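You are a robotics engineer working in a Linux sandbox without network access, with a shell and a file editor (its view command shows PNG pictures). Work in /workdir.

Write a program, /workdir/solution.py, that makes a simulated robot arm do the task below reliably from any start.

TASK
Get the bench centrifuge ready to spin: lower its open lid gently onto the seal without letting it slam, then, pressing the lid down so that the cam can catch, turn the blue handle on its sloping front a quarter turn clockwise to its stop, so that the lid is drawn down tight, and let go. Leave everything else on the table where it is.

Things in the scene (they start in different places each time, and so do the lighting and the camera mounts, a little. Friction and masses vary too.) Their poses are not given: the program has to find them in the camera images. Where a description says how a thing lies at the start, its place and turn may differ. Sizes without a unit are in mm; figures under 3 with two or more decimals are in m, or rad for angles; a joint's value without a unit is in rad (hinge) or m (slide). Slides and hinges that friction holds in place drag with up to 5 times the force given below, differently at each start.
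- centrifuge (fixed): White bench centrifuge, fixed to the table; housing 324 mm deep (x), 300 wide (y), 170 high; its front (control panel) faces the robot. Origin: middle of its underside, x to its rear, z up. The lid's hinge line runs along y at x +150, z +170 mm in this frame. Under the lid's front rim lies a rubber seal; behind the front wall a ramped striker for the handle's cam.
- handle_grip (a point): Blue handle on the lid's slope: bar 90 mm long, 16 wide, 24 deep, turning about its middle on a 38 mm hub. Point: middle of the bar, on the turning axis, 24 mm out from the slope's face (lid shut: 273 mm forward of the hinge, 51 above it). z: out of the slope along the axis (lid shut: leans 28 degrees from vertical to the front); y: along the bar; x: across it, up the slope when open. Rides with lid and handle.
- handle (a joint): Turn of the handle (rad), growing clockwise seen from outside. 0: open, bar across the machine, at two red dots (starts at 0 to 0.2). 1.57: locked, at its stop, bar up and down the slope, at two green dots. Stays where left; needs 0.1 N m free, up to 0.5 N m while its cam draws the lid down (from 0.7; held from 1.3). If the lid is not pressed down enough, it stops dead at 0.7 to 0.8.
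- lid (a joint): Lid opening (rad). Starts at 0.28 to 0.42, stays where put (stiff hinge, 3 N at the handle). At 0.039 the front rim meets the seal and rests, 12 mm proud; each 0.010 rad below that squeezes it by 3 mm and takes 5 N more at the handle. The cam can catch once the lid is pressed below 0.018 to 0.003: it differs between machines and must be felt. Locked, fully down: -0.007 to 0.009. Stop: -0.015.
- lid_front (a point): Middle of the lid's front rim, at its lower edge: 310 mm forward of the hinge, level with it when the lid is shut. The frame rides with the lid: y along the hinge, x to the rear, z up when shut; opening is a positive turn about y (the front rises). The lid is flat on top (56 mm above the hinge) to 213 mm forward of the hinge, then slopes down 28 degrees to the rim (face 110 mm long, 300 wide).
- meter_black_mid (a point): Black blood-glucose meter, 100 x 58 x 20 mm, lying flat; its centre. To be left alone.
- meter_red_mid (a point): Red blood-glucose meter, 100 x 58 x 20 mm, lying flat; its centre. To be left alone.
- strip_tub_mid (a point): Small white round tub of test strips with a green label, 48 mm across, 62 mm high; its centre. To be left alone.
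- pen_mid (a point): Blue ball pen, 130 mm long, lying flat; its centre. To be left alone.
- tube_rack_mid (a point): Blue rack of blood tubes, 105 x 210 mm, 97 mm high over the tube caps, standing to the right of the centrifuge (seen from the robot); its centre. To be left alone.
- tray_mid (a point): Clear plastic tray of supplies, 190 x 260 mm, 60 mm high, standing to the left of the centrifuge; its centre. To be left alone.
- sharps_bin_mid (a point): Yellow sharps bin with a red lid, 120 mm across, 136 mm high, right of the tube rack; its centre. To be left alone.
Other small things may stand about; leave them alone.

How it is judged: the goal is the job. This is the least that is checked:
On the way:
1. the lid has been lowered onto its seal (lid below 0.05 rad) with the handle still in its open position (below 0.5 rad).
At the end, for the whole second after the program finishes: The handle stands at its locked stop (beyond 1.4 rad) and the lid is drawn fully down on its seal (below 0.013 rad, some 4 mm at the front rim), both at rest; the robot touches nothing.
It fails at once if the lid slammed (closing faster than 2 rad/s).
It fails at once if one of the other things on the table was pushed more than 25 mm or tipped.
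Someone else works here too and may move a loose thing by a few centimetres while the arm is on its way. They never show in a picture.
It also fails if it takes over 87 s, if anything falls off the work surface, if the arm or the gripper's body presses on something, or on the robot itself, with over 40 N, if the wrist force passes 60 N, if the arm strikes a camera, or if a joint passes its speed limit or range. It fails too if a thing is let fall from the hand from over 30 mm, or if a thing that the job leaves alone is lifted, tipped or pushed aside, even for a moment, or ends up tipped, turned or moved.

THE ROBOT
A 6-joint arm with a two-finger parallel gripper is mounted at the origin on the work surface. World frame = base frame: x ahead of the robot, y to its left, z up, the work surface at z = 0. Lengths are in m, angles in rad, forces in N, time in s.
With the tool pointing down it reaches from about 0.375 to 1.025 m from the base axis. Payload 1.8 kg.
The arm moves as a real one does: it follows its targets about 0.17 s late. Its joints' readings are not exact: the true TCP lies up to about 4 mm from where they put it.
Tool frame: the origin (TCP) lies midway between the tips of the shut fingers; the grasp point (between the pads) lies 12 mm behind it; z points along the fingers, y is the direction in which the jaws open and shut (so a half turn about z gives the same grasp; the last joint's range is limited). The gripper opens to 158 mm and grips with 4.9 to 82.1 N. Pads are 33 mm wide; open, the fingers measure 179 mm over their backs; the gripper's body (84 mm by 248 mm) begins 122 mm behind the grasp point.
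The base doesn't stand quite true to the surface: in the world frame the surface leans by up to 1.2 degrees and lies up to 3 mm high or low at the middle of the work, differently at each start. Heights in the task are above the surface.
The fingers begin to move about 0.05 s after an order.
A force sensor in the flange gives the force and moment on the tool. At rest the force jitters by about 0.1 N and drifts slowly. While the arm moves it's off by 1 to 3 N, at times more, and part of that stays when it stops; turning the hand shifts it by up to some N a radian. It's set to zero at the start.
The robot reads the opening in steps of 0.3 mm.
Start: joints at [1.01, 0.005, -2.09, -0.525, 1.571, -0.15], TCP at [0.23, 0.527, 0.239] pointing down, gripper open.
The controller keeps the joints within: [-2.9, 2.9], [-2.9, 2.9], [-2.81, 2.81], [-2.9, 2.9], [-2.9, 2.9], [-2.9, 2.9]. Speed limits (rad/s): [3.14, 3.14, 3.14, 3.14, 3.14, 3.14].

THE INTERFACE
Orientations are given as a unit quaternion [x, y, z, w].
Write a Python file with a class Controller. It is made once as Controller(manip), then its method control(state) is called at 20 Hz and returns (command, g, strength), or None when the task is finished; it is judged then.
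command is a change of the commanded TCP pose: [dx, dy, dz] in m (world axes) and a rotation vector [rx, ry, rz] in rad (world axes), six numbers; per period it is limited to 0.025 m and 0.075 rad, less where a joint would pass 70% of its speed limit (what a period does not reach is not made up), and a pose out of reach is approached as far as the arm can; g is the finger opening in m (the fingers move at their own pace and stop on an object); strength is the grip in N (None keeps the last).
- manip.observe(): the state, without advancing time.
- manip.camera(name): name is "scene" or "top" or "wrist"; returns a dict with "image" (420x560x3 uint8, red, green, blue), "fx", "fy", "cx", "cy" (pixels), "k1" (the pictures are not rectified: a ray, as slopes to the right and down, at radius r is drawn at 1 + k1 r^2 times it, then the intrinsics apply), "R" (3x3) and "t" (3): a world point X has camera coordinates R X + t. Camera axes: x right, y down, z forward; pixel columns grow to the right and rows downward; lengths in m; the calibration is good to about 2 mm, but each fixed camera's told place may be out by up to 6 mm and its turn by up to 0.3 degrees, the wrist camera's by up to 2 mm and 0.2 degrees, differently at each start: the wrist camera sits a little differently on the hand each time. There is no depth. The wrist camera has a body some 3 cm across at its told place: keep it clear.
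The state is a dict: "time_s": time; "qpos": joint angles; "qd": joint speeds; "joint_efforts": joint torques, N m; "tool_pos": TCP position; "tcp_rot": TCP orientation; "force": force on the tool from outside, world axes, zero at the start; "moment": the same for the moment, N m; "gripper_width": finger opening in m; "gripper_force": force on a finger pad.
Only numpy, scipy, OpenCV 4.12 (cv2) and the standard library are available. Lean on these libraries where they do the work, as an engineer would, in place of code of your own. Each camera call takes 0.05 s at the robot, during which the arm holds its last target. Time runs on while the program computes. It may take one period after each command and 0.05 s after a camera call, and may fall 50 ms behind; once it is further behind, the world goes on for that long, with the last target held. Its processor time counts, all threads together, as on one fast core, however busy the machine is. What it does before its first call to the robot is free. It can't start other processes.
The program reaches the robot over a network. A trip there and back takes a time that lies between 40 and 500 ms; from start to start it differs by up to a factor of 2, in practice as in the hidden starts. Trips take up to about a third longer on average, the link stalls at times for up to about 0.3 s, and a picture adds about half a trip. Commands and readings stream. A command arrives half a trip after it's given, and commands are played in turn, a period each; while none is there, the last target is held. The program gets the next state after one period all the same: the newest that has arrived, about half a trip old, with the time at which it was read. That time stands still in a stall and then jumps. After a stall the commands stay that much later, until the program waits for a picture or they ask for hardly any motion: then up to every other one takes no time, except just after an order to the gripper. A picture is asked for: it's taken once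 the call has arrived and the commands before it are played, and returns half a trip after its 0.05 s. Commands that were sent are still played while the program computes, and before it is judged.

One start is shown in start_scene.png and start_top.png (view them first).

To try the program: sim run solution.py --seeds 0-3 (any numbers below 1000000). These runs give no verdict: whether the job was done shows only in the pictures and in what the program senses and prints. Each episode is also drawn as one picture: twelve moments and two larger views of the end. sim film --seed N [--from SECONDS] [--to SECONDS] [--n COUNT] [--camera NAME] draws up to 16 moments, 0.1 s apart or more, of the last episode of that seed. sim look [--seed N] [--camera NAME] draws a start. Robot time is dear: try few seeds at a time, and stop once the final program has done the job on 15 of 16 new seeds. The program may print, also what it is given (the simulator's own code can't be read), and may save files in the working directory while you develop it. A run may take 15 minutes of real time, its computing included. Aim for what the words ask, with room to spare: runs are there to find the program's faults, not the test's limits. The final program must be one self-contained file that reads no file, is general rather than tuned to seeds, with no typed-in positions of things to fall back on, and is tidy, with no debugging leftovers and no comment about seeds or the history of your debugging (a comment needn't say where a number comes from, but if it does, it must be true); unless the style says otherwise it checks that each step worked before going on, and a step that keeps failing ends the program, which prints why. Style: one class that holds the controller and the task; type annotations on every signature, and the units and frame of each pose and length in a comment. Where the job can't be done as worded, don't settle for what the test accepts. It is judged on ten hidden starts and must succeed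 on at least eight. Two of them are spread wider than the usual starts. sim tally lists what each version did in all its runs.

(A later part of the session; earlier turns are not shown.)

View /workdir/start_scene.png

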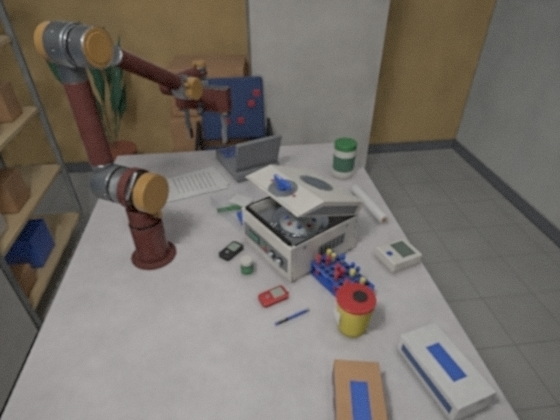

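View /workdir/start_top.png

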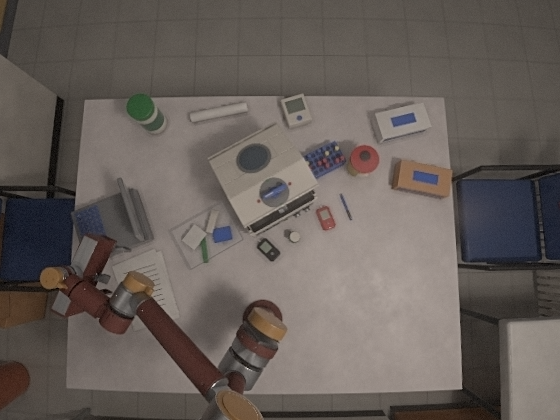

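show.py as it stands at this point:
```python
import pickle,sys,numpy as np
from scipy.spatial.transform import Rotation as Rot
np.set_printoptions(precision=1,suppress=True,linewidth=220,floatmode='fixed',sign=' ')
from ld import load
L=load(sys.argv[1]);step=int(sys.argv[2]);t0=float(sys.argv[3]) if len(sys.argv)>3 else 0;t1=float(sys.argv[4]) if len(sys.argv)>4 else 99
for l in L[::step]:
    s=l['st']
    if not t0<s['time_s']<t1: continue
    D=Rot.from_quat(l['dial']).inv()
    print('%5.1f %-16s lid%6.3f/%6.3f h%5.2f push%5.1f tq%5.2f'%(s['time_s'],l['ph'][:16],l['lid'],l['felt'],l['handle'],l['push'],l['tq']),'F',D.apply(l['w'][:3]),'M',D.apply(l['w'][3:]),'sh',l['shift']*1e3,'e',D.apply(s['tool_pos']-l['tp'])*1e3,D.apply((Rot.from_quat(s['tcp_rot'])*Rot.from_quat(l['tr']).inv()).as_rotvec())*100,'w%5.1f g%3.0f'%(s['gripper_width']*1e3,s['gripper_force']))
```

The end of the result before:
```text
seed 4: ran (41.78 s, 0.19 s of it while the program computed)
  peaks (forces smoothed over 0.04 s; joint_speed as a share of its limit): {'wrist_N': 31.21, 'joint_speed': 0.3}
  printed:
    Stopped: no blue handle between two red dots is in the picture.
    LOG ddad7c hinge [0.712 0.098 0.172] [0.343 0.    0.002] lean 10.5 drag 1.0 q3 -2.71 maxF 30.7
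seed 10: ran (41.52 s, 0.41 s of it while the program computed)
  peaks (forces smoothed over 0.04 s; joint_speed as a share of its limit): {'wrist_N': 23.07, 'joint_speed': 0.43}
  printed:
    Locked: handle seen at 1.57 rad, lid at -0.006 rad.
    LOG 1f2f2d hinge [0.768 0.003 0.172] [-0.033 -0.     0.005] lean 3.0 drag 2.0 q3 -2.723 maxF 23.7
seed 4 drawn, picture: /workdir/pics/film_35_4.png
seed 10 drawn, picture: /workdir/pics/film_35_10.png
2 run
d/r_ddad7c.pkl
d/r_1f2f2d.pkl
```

```bash
cd /workdir; python3 show.py ddad7c 6 11; python3 -c "
import cv2,numpy as np,pickle
I=[p[1]['image'][...,::-1] for n in ('ddad7c','1f2f2d') for p in pickle.load(open('d/p_%s.pkl'%n,'rb'))[1:] ]
print(len(I))
I=[I[i] for i in (0,1,3,6,7,9)]
cv2.imwrite('m.png',np.vstack([np.hstack(I[:3]),np.hstack(I[3:])]))"
```

View /workdir/m.png

```text
 11.3 _grip            lid 0.299/ 0.301 h 0.08 push  2.3 tq-0.12 F [ 1.4 -0.9  0.4] M [ 0.2 -0.0 -0.0] sh [ 0.0  0.0  0.0] e [ 0.5  0.1  0.2] [-0.1 -0.0 -0.0] w 40.0 g  0
 11.6 _grip            lid 0.299/ 0.312 h 0.08 push  0.4 tq 0.00 F [-0.0  0.2  0.6] M [ 0.0  0.0 -0.0] sh [ 0.0  0.0  0.0] e [ 0.4  0.1  4.1] [-0.1 -0.0 -0.0] w 40.0 g  0
 11.9 _grip            lid 0.299/ 0.325 h 0.08 push  0.7 tq-0.02 F [ 0.2 -0.2  0.7] M [ 0.0  0.0 -0.0] sh [ 0.0  0.0  0.0] e [ 0.4  0.2  8.9] [-0.1  0.0  0.0] w 40.0 g  0
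 12.2 _grip            lid 0.299/ 0.331 h 0.08 push  0.7 tq-0.02 F [ 0.3 -0.3  0.4] M [ 0.0  0.0  0.0] sh [ 0.0  0.0  0.0] e [  0.3   0.2  11.0] [-0.1  0.0  0.0] w 40.0 g  0
 12.5 _grip            lid 0.299/ 0.331 h 0.08 push  0.5 tq-0.02 F [ 0.1 -0.2  0.6] M [ 0.0  0.0 -0.0] sh [ 0.0  0.0  0.0] e [  0.3   0.2  11.1] [-0.1  0.0  0.0] w 40.0 g  0
 12.8 _grip            lid 0.299/ 0.319 h 0.08 push  0.6 tq-0.02 F [ 0.1 -0.3  0.6] M [-0.0  0.0  0.0] sh [ 0.0  0.0  0.0] e [ 0.3  0.2  6.7] [-0.1  0.0  0.0] w 40.0 g  0
 13.1 _grip/_settle/_h lid 0.299/ 0.304 h 0.08 push  0.2 tq-0.00 F [-0.2 -0.1  0.6] M [ 0.0  0.0 -0.0] sh [ 0.0  0.0  0.0] e [ 0.3  0.2  1.5] [-0.1  0.0  0.0] w 40.0 g  0
 13.4 _grip/_settle    lid 0.299/ 0.299 h 0.08 push  1.0 tq-0.00 F [ 0.3  0.1  0.9] M [ 0.0  0.0  0.0] sh [ 0.0  0.0  0.0] e [ 0.4  0.2 -0.4] [-0.1 -0.0  0.0] w 40.0 g  0
 13.7 _grip/_hold      lid 0.299/ 0.299 h 0.08 push  1.1 tq 0.00 F [ 0.4  0.2  0.8] M [ 0.0  0.0  0.0] sh [ 0.0  0.0  0.0] e [ 0.4  0.2 -0.5] [-0.1 -0.0  0.0] w 40.0 g  0
 14.0 _grip/_hold      lid 0.299/ 0.295 h 0.08 push  1.2 tq 0.02 F [-1.6  1.0  2.3] M [ 0.2  0.6 -0.1] sh [ 0.0  0.0  0.0] e [-1.0  0.2 -0.9] [-0.2  0.3  0.1] w 18.6 g 10
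 14.3 _grip/_hold      lid 0.299/ 0.294 h 0.08 push  2.7 tq 0.04 F [-8.9  4.1  8.5] M [ 0.9  2.8 -0.5] sh [ 0.0  0.0  0.0] e [-1.0  0.2 -1.0] [-0.2  0.3  0.1] w 18.6 g 10
 14.6 _grip/_follow    lid 0.299/ 0.294 h 0.08 push  2.3 tq 0.05 F [-9.2  4.2  8.6] M [ 0.8  2.8 -0.5] sh [-0.1  0.0  0.1] e [-0.9  0.1 -1.1] [-0.2  0.3  0.1] w 18.6 g 10
 14.9 _grip/_follow    lid 0.299/ 0.295 h 0.08 push  0.9 tq 0.13 F [-7.9  3.4  7.1] M [ 0.7  2.2 -0.3] sh [-0.4  0.2  0.4] e [-0.4 -0.0 -1.4] [-0.2  0.3  0.1] w 17.8 g 68
 15.2 _lower_lid/_foll lid 0.299/ 0.295 h 0.08 push -0.3 tq 0.15 F [-8.1  3.1  6.6] M [ 0.6  2.0 -0.3] sh [-0.8  0.3  0.6] e [-0.0 -0.1 -1.6] [-0.1  0.3  0.1] w 17.8 g 68
 15.5 _lower_lid/_foll lid 0.294/ 0.295 h 0.08 push -0.1 tq 0.13 F [-7.9  2.8  6.6] M [ 0.6  2.0 -0.3] sh [-1.1  0.4  0.9] e [ 1.2 -0.3 -0.7] [-0.2  0.8  0.1] w 17.8 g 68
 15.8 _lower_lid/_foll lid 0.281/ 0.290 h 0.08 push  2.9 tq 0.17 F [-6.6  3.3  9.9] M [ 0.5  1.8 -0.3] sh [-1.5  0.6  1.2] e [ 2.9 -0.4  0.9] [-0.2  2.0  0.1] w 17.8 g 68
 16.1 _lower_lid/_foll lid 0.263/ 0.284 h 0.08 push  1.9 tq 0.18 F [-4.6  1.0  7.7] M [ 0.0  1.1 -0.1] sh [-1.8  0.6  1.4] e [ 5.1 -0.4  3.1] [-0.7  2.7  0.3] w 17.8 g 68
 16.4 _lower_lid/_foll lid 0.245/ 0.273 h 0.08 push  0.1 tq 0.14 F [-0.2 -4.7  2.9] M [-1.3 -0.4  0.4] sh [-1.9  0.6  1.6] e [ 6.5 -0.2  4.8] [-0.6  2.5  0.4] w 17.8 g 67
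 16.7 _lower_lid/_foll lid 0.227/ 0.258 h 0.08 push  0.6 tq 0.19 F [ 5.8 -6.5 -2.0] M [-1.5 -1.9  0.8] sh [-1.8  0.3  1.5] e [ 6.7  0.1  5.4] [-0.5  2.3  0.2] w 17.8 g 66
 17.0 _lower_lid/_foll lid 0.209/ 0.239 h 0.08 push  0.2 tq 0.19 F [ 5.1 -5.9 -1.4] M [-1.4 -1.8  0.7] sh [-1.7  0.1  1.3] e [ 6.3  0.3  5.5] [-0.4  2.3  0.2] w 17.8 g 66
 17.3 _lower_lid/_foll lid 0.191/ 0.220 h 0.08 push  0.7 tq 0.18 F [ 3.6 -4.8  0.1] M [-1.2 -1.3  0.6] sh [-1.5 -0.1  1.2] e [ 6.1  0.5  5.4] [-0.4  2.4  0.2] w 17.8 g 67
 17.6 _lower_lid/_foll lid 0.173/ 0.203 h 0.08 push  1.5 tq 0.19 F [ 3.7 -4.0  0.5] M [-1.2 -1.2  0.6] sh [-1.5 -0.3  1.2] e [ 6.1  0.6  5.6] [-0.3  2.6  0.2] w 17.8 g 67
 17.9 _lower_lid/_foll lid 0.155/ 0.182 h 0.08 push  1.2 tq 0.21 F [ 3.6 -3.7  0.6] M [-1.1 -1.2  0.6] sh [-1.4 -0.4  1.1] e [ 5.4  0.7  5.2] [-0.1  2.4  0.1] w 17.8 g 67
 18.2 _lower_lid/_foll lid 0.137/ 0.164 h 0.08 push  1.0 tq 0.20 F [ 3.7 -3.7  0.6] M [-1.0 -1.3  0.5] sh [-1.3 -0.5  1.1] e [ 5.2  0.8  5.2] [-0.0  2.4  0.1] w 17.8 g 67
 18.5 _lower_lid/_foll lid 0.119/ 0.144 h 0.08 push  0.4 tq 0.24 F [ 3.9 -2.7  0.1] M [-0.8 -1.5  0.5] sh [-1.3 -0.6  1.0] e [ 4.9  0.9  5.0] [ 0.0  2.5  0.0] w 17.8 g 67
 18.8 _lower_lid/_foll lid 0.101/ 0.125 h 0.08 push  0.3 tq 0.27 F [ 3.2 -0.8  0.7] M [-0.4 -1.3  0.4] sh [-1.2 -0.7  1.0] e [ 4.6  0.9  4.8] [ 0.1  2.5  0.0] w 17.8 g 67
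 19.1 _lower_lid/_foll lid 0.083/ 0.106 h 0.08 push  0.8 tq 0.24 F [ 2.2  0.3  2.1] M [-0.1 -1.0  0.3] sh [-1.2 -0.7  1.0] e [ 4.3  0.8  4.5] [ 0.1  2.5  0.0] w 17.8 g 68
 19.4 _lower_lid/_foll lid 0.065/ 0.089 h 0.08 push  1.1 tq 0.25 F [ 1.2  2.1  2.9] M [ 0.3 -0.7  0.2] sh [-1.2 -0.7  1.0] e [ 4.4  0.8  4.8] [ 0.1  2.5  0.0] w 17.8 g 68
 19.7 _lock/_press/_fo lid 0.058/ 0.074 h 0.08 push  1.1 tq 0.25 F [ 1.0  3.3  2.5] M [ 0.6 -0.5  0.1] sh [-1.2 -0.6  1.0] e [ 3.2  0.7  3.3] [-0.0  1.3  0.1] w 17.8 g 67
 20.0 _lock/_press/_fo lid 0.053/ 0.060 h 0.08 push  1.4 tq 0.24 F [ 0.7  4.4  3.0] M [ 0.9 -0.4  0.1] sh [-1.3 -0.4  1.0] e [ 1.7  0.5  1.4] [-0.0  0.7  0.0] w 17.8 g 67
 20.3 _lock/_press/_fo lid 0.047/ 0.053 h 0.08 push  1.6 tq 0.24 F [-0.7  5.4  4.4] M [ 1.1 -0.0 -0.1] sh [-1.3 -0.3  1.1] e [ 1.4  0.3  0.9] [-0.0  0.8  0.0] w 17.8 g 68
 20.6 _lock/_press/_fo lid 0.042/ 0.048 h 0.08 push  2.3 tq 0.24 F [-0.3  5.2  4.6] M [ 1.1 -0.0 -0.0] sh [-1.4 -0.1  1.1] e [ 1.7  0.1  1.0] [-0.1  0.8  0.0] w 17.8 g 67
 20.9 _lock/_press/_fo lid 0.036/ 0.045 h 0.08 push  3.5 tq 0.22 F [-0.9  5.8  6.7] M [ 1.2  0.2 -0.1] sh [-1.5  0.2  1.2] e [ 2.1 -0.1  1.3] [-0.1  0.7  0.1] w 17.8 g 67
 21.2 _lock/_press/_fo lid 0.031/ 0.041 h 0.08 push  4.8 tq 0.25 F [-1.7  6.7  9.2] M [ 1.3  0.5 -0.1] sh [-1.7  0.4  1.4] e [ 2.6 -0.4  1.6] [-0.2  0.6  0.1] w 17.8 g 67
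 21.5 _lock/_press/_fo lid 0.026/ 0.038 h 0.08 push  6.6 tq 0.22 F [-1.3  6.9 10.5] M [ 1.3  0.6 -0.2] sh [-2.0  0.7  1.6] e [ 3.3 -0.6  1.9] [-0.3  0.5  0.1] w 17.8 g 67
 21.8 _lock/_press/_fo lid 0.020/ 0.035 h 0.08 push  8.9 tq 0.19 F [-0.2  7.1 11.9] M [ 1.3  0.6 -0.2] sh [-2.2  1.0  1.8] e [ 3.9 -0.9  2.2] [-0.3  0.4  0.2] w 17.5 g 67
 22.1 _lock/_press/_fo lid 0.015/ 0.032 h 0.08 push 10.2 tq 0.17 F [  0.7   6.7  12.5] M [ 1.2  0.5 -0.1] sh [-2.5  1.2  2.0] e [ 4.6 -1.2  2.6] [-0.4  0.2  0.2] w 17.5 g 66
 22.4 _lock/_press/_fo lid 0.009/ 0.030 h 0.08 push 11.4 tq 0.16 F [  1.7   6.8  12.5] M [ 1.2  0.4 -0.1] sh [-2.7  1.5  2.2] e [ 5.2 -1.4  3.1] [-0.5  0.1  0.2] w 17.5 g 66
 22.7 _lock/_press/_fo lid 0.004/ 0.027 h 0.08 push 11.9 tq 0.15 F [  1.7   6.5  13.5] M [ 1.2  0.4 -0.1] sh [-2.9  1.8  2.3] e [ 5.9 -1.7  3.4] [-0.6 -0.0  0.3] w 17.5 g 66
 23.0 _lock/_press/_fo lid-0.001/ 0.024 h 0.08 push 13.3 tq 0.11 F [  2.3   6.1  14.4] M [ 1.2  0.4 -0.1] sh [-3.1  2.0  2.5] e [ 6.5 -2.0  3.8] [-0.6 -0.2  0.3] w 17.5 g 66
 23.3 _lock/_press/_fo lid-0.007/ 0.021 h 0.08 push 15.0 tq 0.12 F [  2.7   6.3  16.2] M [ 1.1  0.3 -0.1] sh [-3.4  2.3  2.7] e [ 7.2 -2.2  4.1] [-0.7 -0.3  0.4] w 17.5 g 65
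 23.6 _lock/_press/_fo lid-0.012/ 0.018 h 0.08 push 15.9 tq 0.16 F [  3.1   6.2  17.1] M [ 1.1  0.3  0.0] sh [-3.6  2.6  2.9] e [ 8.0 -2.5  4.5] [-0.8 -0.4  0.5] w 17.5 g 66
 23.9 _lock/_press/_fo lid-0.018/ 0.016 h 0.08 push 16.3 tq 0.19 F [  3.8   5.9  17.3] M [ 1.0  0.1  0.1] sh [-3.9  2.8  3.1] e [ 8.8 -2.7  4.8] [-0.8 -0.6  0.5] w 17.5 g 66
 24.2 _lock/_press/_fo lid-0.023/ 0.013 h 0.08 push 18.0 tq 0.23 F [  4.0   6.2  19.3] M [ 1.1  0.1  0.1] sh [-4.2  3.1  3.4] e [ 9.6 -3.0  5.2] [-0.9 -0.7  0.6] w 17.2 g 66
 24.5 _lock/_press/_fo lid-0.028/ 0.011 h 0.08 push 19.1 tq 0.23 F [  4.6   6.7  20.3] M [ 1.0  0.0  0.1] sh [-4.4  3.3  3.6] e [10.5 -3.3  5.6] [-1.0 -0.9  0.7] w 17.2 g 66
 24.8 _lock/_press/_fo lid-0.034/ 0.008 h 0.08 push 20.5 tq 0.23 F [  5.3   6.9  21.5] M [ 1.0 -0.1  0.2] sh [-4.7  3.6  3.8] e [11.4 -3.6  6.0] [-1.1 -1.1  0.7] w 17.2 g 66
 25.1 _lock/_press/_fo lid-0.038/ 0.006 h 0.08 push 21.3 tq 0.24 F [  5.6   6.8  22.8] M [ 1.0 -0.2  0.2] sh [-5.1  3.9  4.1] e [12.1 -3.9  6.2] [-1.2 -1.4  0.8] w 17.2 g 67
 25.4 _lock/_press/_fo lid-0.038/ 0.004 h 0.08 push 22.1 tq 0.24 F [  5.9   6.8  23.8] M [ 0.9 -0.3  0.2] sh [-5.4  4.2  4.3] e [12.1 -4.2  5.5] [-1.3 -2.0  0.8] w 16.9 g 67
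 25.7 _lock/_turn/_fol lid-0.038/ 0.004 h 0.16 push 20.2 tq 0.25 F [  8.4   4.5  19.8] M [ 0.5 -1.2  0.4] sh [-5.6  4.4  4.5] e [12.4 -4.5  5.2] [-1.3 -2.2  8.3] w 16.9 g 67
 26.0 _lock/_turn/_fol lid-0.038/ 0.002 h 0.25 push 22.5 tq 0.30 F [ 10.4   4.0  21.3] M [ 0.3 -1.6  0.6] sh [-5.8  4.5  4.7] e [12.2 -4.8  4.7] [-1.5 -2.4 14.2] w 16.9 g 67
 26.3 _lock/_turn/_fol lid-0.038/ 0.002 h 0.34 push 21.6 tq 0.34 F [ 12.7   2.7  18.9] M [-0.0 -2.4  0.7] sh [-5.9  4.6  4.7] e [12.2 -5.0  4.6] [-1.5 -2.4 14.5] w 16.9 g 67
 26.6 _lock/_turn/_fol lid-0.038/ 0.002 h 0.43 push 19.6 tq 0.36 F [ 13.6   1.7  16.6] M [-0.3 -2.8  0.7] sh [-5.9  4.7  4.8] e [12.2 -5.1  4.5] [-1.6 -2.4 14.2] w 16.9 g 68
 26.9 _lock/_turn/_fol lid-0.038/ 0.001 h 0.52 push 19.6 tq 0.37 F [ 13.9   2.0  16.2] M [-0.3 -2.9  0.6] sh [-5.9  4.7  4.7] e [12.2 -5.2  4.5] [-1.6 -2.4 14.2] w 16.9 g 68
 27.2 _lock/_turn/_fol lid-0.038/ 0.001 h 0.61 push 21.7 tq 0.34 F [ 13.6   2.9  18.8] M [-0.2 -2.5  0.5] sh [-5.9  4.8  4.8] e [12.1 -5.4  4.4] [-1.6 -2.4 14.0] w 16.9 g 68
 27.5 _lock/_turn/_fol lid-0.038/ 0.001 h 0.68 push 22.6 tq 0.32 F [ 13.1   3.1  20.0] M [-0.0 -2.2  0.4] sh [-5.9  4.9  4.8] e [12.1 -5.5  4.2] [-1.6 -2.4 12.0] w 16.9 g 68
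 27.8 _lock/_turn/_fol lid-0.038/ 0.000 h 0.72 push 22.4 tq 0.31 F [ 12.9   3.0  20.1] M [-0.1 -2.2  0.3] sh [-6.0  5.0  4.9] e [12.0 -5.6  4.1] [-1.6 -2.4  7.0] w 17.2 g 68
 28.1 _lock/_turn/_fol lid-0.038/ 0.000 h 0.75 push 20.7 tq 0.32 F [ 13.6   2.3  17.8] M [-0.3 -2.6  0.3] sh [-6.1  5.1  4.9] e [12.0 -5.7  4.1] [-1.6 -2.4  6.4] w 16.9 g 69
 28.4 _lock/_turn/_fol lid-0.038/-0.000 h 0.79 push 20.2 tq 0.29 F [ 14.4   1.1  16.2] M [-0.5 -2.8  0.3] sh [-6.1  5.1  4.9] e [12.0 -5.7  4.1] [-1.6 -2.4  6.4] w 17.2 g 69
 28.7 _lock/_turn/_fol lid-0.038/-0.000 h 0.83 push 20.8 tq 0.30 F [ 14.6   1.3  16.6] M [-0.5 -2.8  0.3] sh [-6.0  5.1  4.9] e [11.9 -5.8  4.1] [-1.6 -2.4  6.3] w 17.2 g 69
 29.0 _lock/_turn/_fol lid-0.038/-0.000 h 0.86 push 21.5 tq 0.31 F [ 14.3   2.2  17.4] M [-0.4 -2.6  0.2] sh [-6.0  5.2  4.9] e [11.9 -5.9  4.1] [-1.6 -2.4  6.3] w 17.2 g 69
 29.3 _lock/_turn/_fol lid-0.038/-0.000 h 0.90 push 21.7 tq 0.33 F [ 14.0   2.6  17.7] M [-0.3 -2.5  0.2] sh [-6.0  5.3  4.9] e [11.8 -6.0  4.0] [-1.6 -2.4  6.2] w 17.2 g 69
 29.6 _lock/_turn/_fol lid-0.038/-0.001 h 0.93 push 21.7 tq 0.30 F [ 13.9   2.3  17.7] M [-0.4 -2.5  0.1] sh [-6.0  5.3  4.9] e [11.8 -6.0  4.0] [-1.7 -2.4  6.3] w 17.2 g 69
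 29.9 _lock/_turn/_fol lid-0.038/-0.001 h 1.00 push 21.9 tq 0.30 F [ 14.2   1.9  17.5] M [-0.4 -2.5  0.1] sh [-6.0  5.4  4.9] e [11.7 -6.1  4.0] [-1.7 -2.3  9.0] w 17.2 g 69
 30.2 _lock/_turn/_fol lid-0.038/-0.001 h 1.09 push 22.4 tq 0.33 F [ 14.7   2.1  17.2] M [-0.5 -2.5  0.1] sh [-6.0  5.4  4.9] e [11.6 -6.3  3.9] [-1.8 -2.3 13.5] w 17.2 g 69
 30.5 _lock/_turn/_fol lid-0.038/-0.002 h 1.18 push 22.4 tq 0.36 F [ 15.0   2.1  16.4] M [-0.5 -2.5  0.1] sh [-6.0  5.5  4.8] e [11.4 -6.4  3.8] [-1.8 -2.2 13.7] w 17.2 g 70
 30.8 _lock/_turn/_fol lid-0.038/-0.003 h 1.27 push 23.5 tq 0.34 F [ 15.5   1.7  16.7] M [-0.6 -2.5 -0.0] sh [-6.0  5.5  4.8] e [11.1 -6.4  3.7] [-1.8 -2.2 13.7] w 17.2 g 70
 31.1 _lock/_turn/_fol lid-0.038/-0.004 h 1.36 push 22.8 tq 0.33 F [ 15.3   1.3  15.7] M [-0.6 -2.5 -0.1] sh [-5.9  5.6  4.8] e [10.9 -6.5  3.6] [-1.8 -2.1 14.2] w 17.2 g 70
 31.4 _lock/_turn/_fol lid-0.038/-0.005 h 1.45 push 23.8 tq 0.34 F [ 16.0   0.6  15.4] M [-0.7 -2.5 -0.1] sh [-5.9  5.6  4.7] e [10.6 -6.5  3.5] [-1.8 -2.1 13.9] w 17.2 g 71
 31.7 _lock/_turn/_fol lid-0.038/-0.005 h 1.54 push 24.2 tq 0.34 F [ 15.8   0.9  15.6] M [-0.7 -2.4 -0.2] sh [-5.8  5.6  4.7] e [10.4 -6.5  3.5] [-1.8 -2.0 14.6] w 17.2 g 71
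 32.0 _lock/_turn/_fol lid-0.038/-0.005 h 1.55 push 24.7 tq 0.35 F [ 14.5   1.8  15.9] M [-0.2 -1.8 -0.3] sh [-5.8  5.6  4.7] e [10.4 -6.5  3.5] [-1.6 -1.9  6.9] w 17.2 g 71
 32.3 _lock/_turn/_fol lid-0.038/-0.005 h 1.57 push 23.2 tq 0.31 F [ 11.8   3.7  16.3] M [ 0.3 -1.2 -0.3] sh [-5.8  5.7  4.7] e [10.5 -6.6  3.5] [-1.6 -1.8  3.8] w 17.5 g 72
 32.6 _lock/_turn/_fol lid-0.038/-0.005 h 1.59 push 23.1 tq 0.34 F [ 11.4   4.5  16.0] M [ 0.4 -1.0 -0.3] sh [-5.8  5.9  4.7] e [10.5 -6.7  3.5] [-1.6 -1.8  3.7] w 17.5 g 72
 32.9 _lock/_turn/_fol lid-0.038/-0.005 h 1.61 push 23.6 tq 0.42 F [ 12.3   4.0  15.5] M [ 0.2 -1.2 -0.2] sh [-5.8  6.0  4.7] e [10.5 -6.8  3.5] [-1.6 -1.8  3.7] w 17.5 g 72
 33.2 _lock/_turn/_fol lid-0.038/-0.005 h 1.63 push 21.0 tq 0.85 F [ 13.2   2.6  12.1] M [-0.3 -1.7  0.2] sh [-5.8  6.1  4.7] e [10.4 -6.9  3.6] [-1.6 -1.9  4.2] w 17.5 g 73
 33.5 _let_go/_relax   lid-0.038/-0.020 h 1.63 push 19.6 tq 1.32 F [ 13.9   2.3   9.9] M [-0.5 -2.0  0.7] sh [-5.8  6.1  4.7] e [ 5.6 -3.7  1.9] [-0.8 -1.0  1.2] w 17.5 g 73
 33.8 _let_go/_relax   lid-0.038/-0.029 h 1.63 push 19.5 tq 1.50 F [ 13.6   2.5  10.0] M [-0.5 -1.9  0.8] sh [-5.8  6.1  4.7] e [ 3.0 -2.0  1.0] [-0.4 -0.6  0.5] w 17.5 g 74
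 34.1 _let_go/_relax   lid-0.038/-0.033 h 1.63 push 19.4 tq 1.46 F [ 12.8   3.1  10.3] M [-0.3 -1.7  0.8] sh [-5.8  6.1  4.7] e [ 1.7 -1.1  0.5] [-0.3 -0.4  0.4] w 17.5 g 73
 34.4 _let_go/_relax   lid-0.038/-0.036 h 1.63 push 19.8 tq 1.32 F [  9.1   6.4  13.3] M [ 0.8 -0.6  0.7] sh [-5.8  6.1  4.7] e [ 0.9 -0.6  0.2] [-0.2 -0.2  0.3] w 17.5 g 73
 34.7 _let_go/_relax   lid-0.038/-0.037 h 1.63 push 20.3 tq 1.26 F [  7.2   8.1  15.0] M [ 1.4  0.1  0.7] sh [-5.8  6.1  4.7] e [ 0.5 -0.3  0.1] [-0.1 -0.2  0.2] w 17.5 g 73
 35.0 _let_go/_relax   lid-0.038/-0.038 h 1.63 push 20.5 tq 1.19 F [  5.2   9.8  16.6] M [ 1.9  0.7  0.6] sh [-5.8  6.1  4.7] e [ 0.3 -0.2  0.0] [-0.1 -0.1  0.2] w 17.5 g 73
 35.3 _let_go/_relax   lid-0.038/-0.037 h 1.63 push 16.9 tq 0.73 F [  3.1   8.8  16.5] M [ 2.4  0.5  0.3] sh [-5.8  6.1  4.7] e [ 0.7  0.4 -0.0] [ 0.1 -0.3 -0.1] w 18.9 g 13
 35.6 _let_go          lid-0.038/-0.037 h 1.63 push 13.0 tq 0.31 F [  1.5   7.7  15.7] M [ 2.6  0.2 -0.0] sh [-5.8  6.1  4.7] e [ 0.6  0.3 -0.0] [ 0.1 -0.3 -0.1] w 18.9 g 13
 35.9 _let_go          lid-0.038/-0.037 h 1.63 push 12.8 tq 0.31 F [  0.7   8.4  16.0] M [ 2.8  0.4 -0.0] sh [-5.8  6.1  4.7] e [ 0.6  0.3 -0.0] [ 0.0 -0.3 -0.1] w 18.9 g 13
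 36.2 _let_go/_hold    lid-0.038/-0.037 h 1.63 push 16.8 tq 0.10 F [-1.9 13.4 22.7] M [ 4.4  1.4 -0.3] sh [-5.8  6.1  4.7] e [ 1.0  1.8 -0.3] [ 0.4 -0.4 -0.3] w 24.0 g 11
 36.5 _let_go/_move    lid-0.038/-0.041 h 1.63 push 18.6 tq 0.08 F [-3.6 15.1 26.4] M [ 5.1  2.0 -0.3] sh [-5.8  6.1  4.7] e [ 0.9  1.8 -1.7] [ 0.4 -0.4 -0.3] w 24.0 g 11
 36.8 _let_go/_move    lid-0.038/-0.087 h 1.63 push 18.8 tq 0.07 F [-3.5 15.1 26.5] M [ 5.1  2.0 -0.3] sh [-5.8  6.1  4.7] e [  1.0   1.8 -18.3] [ 0.4 -0.4 -0.3] w 24.0 g 11
 37.1 _let_go/_move    lid-0.038/-0.160 h 1.63 push 12.9 tq 0.10 F [-2.8 10.2 18.4] M [ 3.6  1.5 -0.2] sh [-5.8  6.1  4.7] e [ -3.2  -1.7 -40.9] [-0.6  0.8  0.1] w 32.0 g  0
 37.3 _let_go/_move    lid-0.038/-0.194 h 1.63 push -0.9 tq 0.06 F [-1.0 -0.7  0.1] M [-0.3  0.2  0.1] sh [-5.8  6.1  4.7] e [ -5.8  -0.3 -51.0] [-0.1  1.2 -0.3] w 34.9 g  0
 37.7 _inspect/_travel lid 0.000/-0.110 h 1.63 push  0.4 tq 0.10 F [ 0.2 -0.5 -0.3] M [-0.2  0.1  0.1] sh [-5.8  6.1  4.7] e [ -3.8   5.1 -36.6] [ 6.9 -0.7 -0.0] w 34.9 g  0
 38.0 _inspect/_travel lid 0.000/-0.136 h 1.63 push  0.2 tq 0.07 F [-0.2 -0.8  0.1] M [-0.2  0.1  0.1] sh [-5.8  6.1  4.7] e [ -3.5  14.0 -45.8] [17.1 -3.2  0.1] w 40.0 g  0
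 38.3 _inspect/_travel lid 0.000/-0.061 h 1.63 push -0.2 tq 0.05 F [-0.1 -0.6 -0.3] M [-0.1  0.1  0.1] sh [-5.8  6.1  4.7] e [ -2.0   4.3 -20.4] [ 7.8 -1.5 -0.4] w124.3 g  0
 38.6 _inspect/_travel lid 0.000/-0.005 h 1.63 push  1.4 tq 0.03 F [ 0.6  0.3  0.7] M [-0.0 -0.0  0.0] sh [-5.8  6.1  4.7] e [-0.4 -0.7 -1.3] [ 0.3 -0.1 -0.3] w150.1 g  0
 38.8 _inspect/_travel lid 0.000/-0.004 h 1.63 push -0.9 tq 0.01 F [-0.3  0.2 -0.5] M [ 0.0 -0.0  0.0] sh [-5.8  6.1  4.7] e [-0.4 -0.0 -1.0] [ 0.1  0.1 -0.1] w150.1 g  0
 39.5 _inspect/_with_p lid 0.000/-0.002 h 1.63 push -0.5 tq 0.02 F [-0.2  0.2 -0.2] M [ 0.0 -0.0  0.0] sh [-5.8  6.1  4.7] e [ 0.1  0.3 -0.7] [ 0.0  0.1 -0.0] w150.1 g  0
11
```

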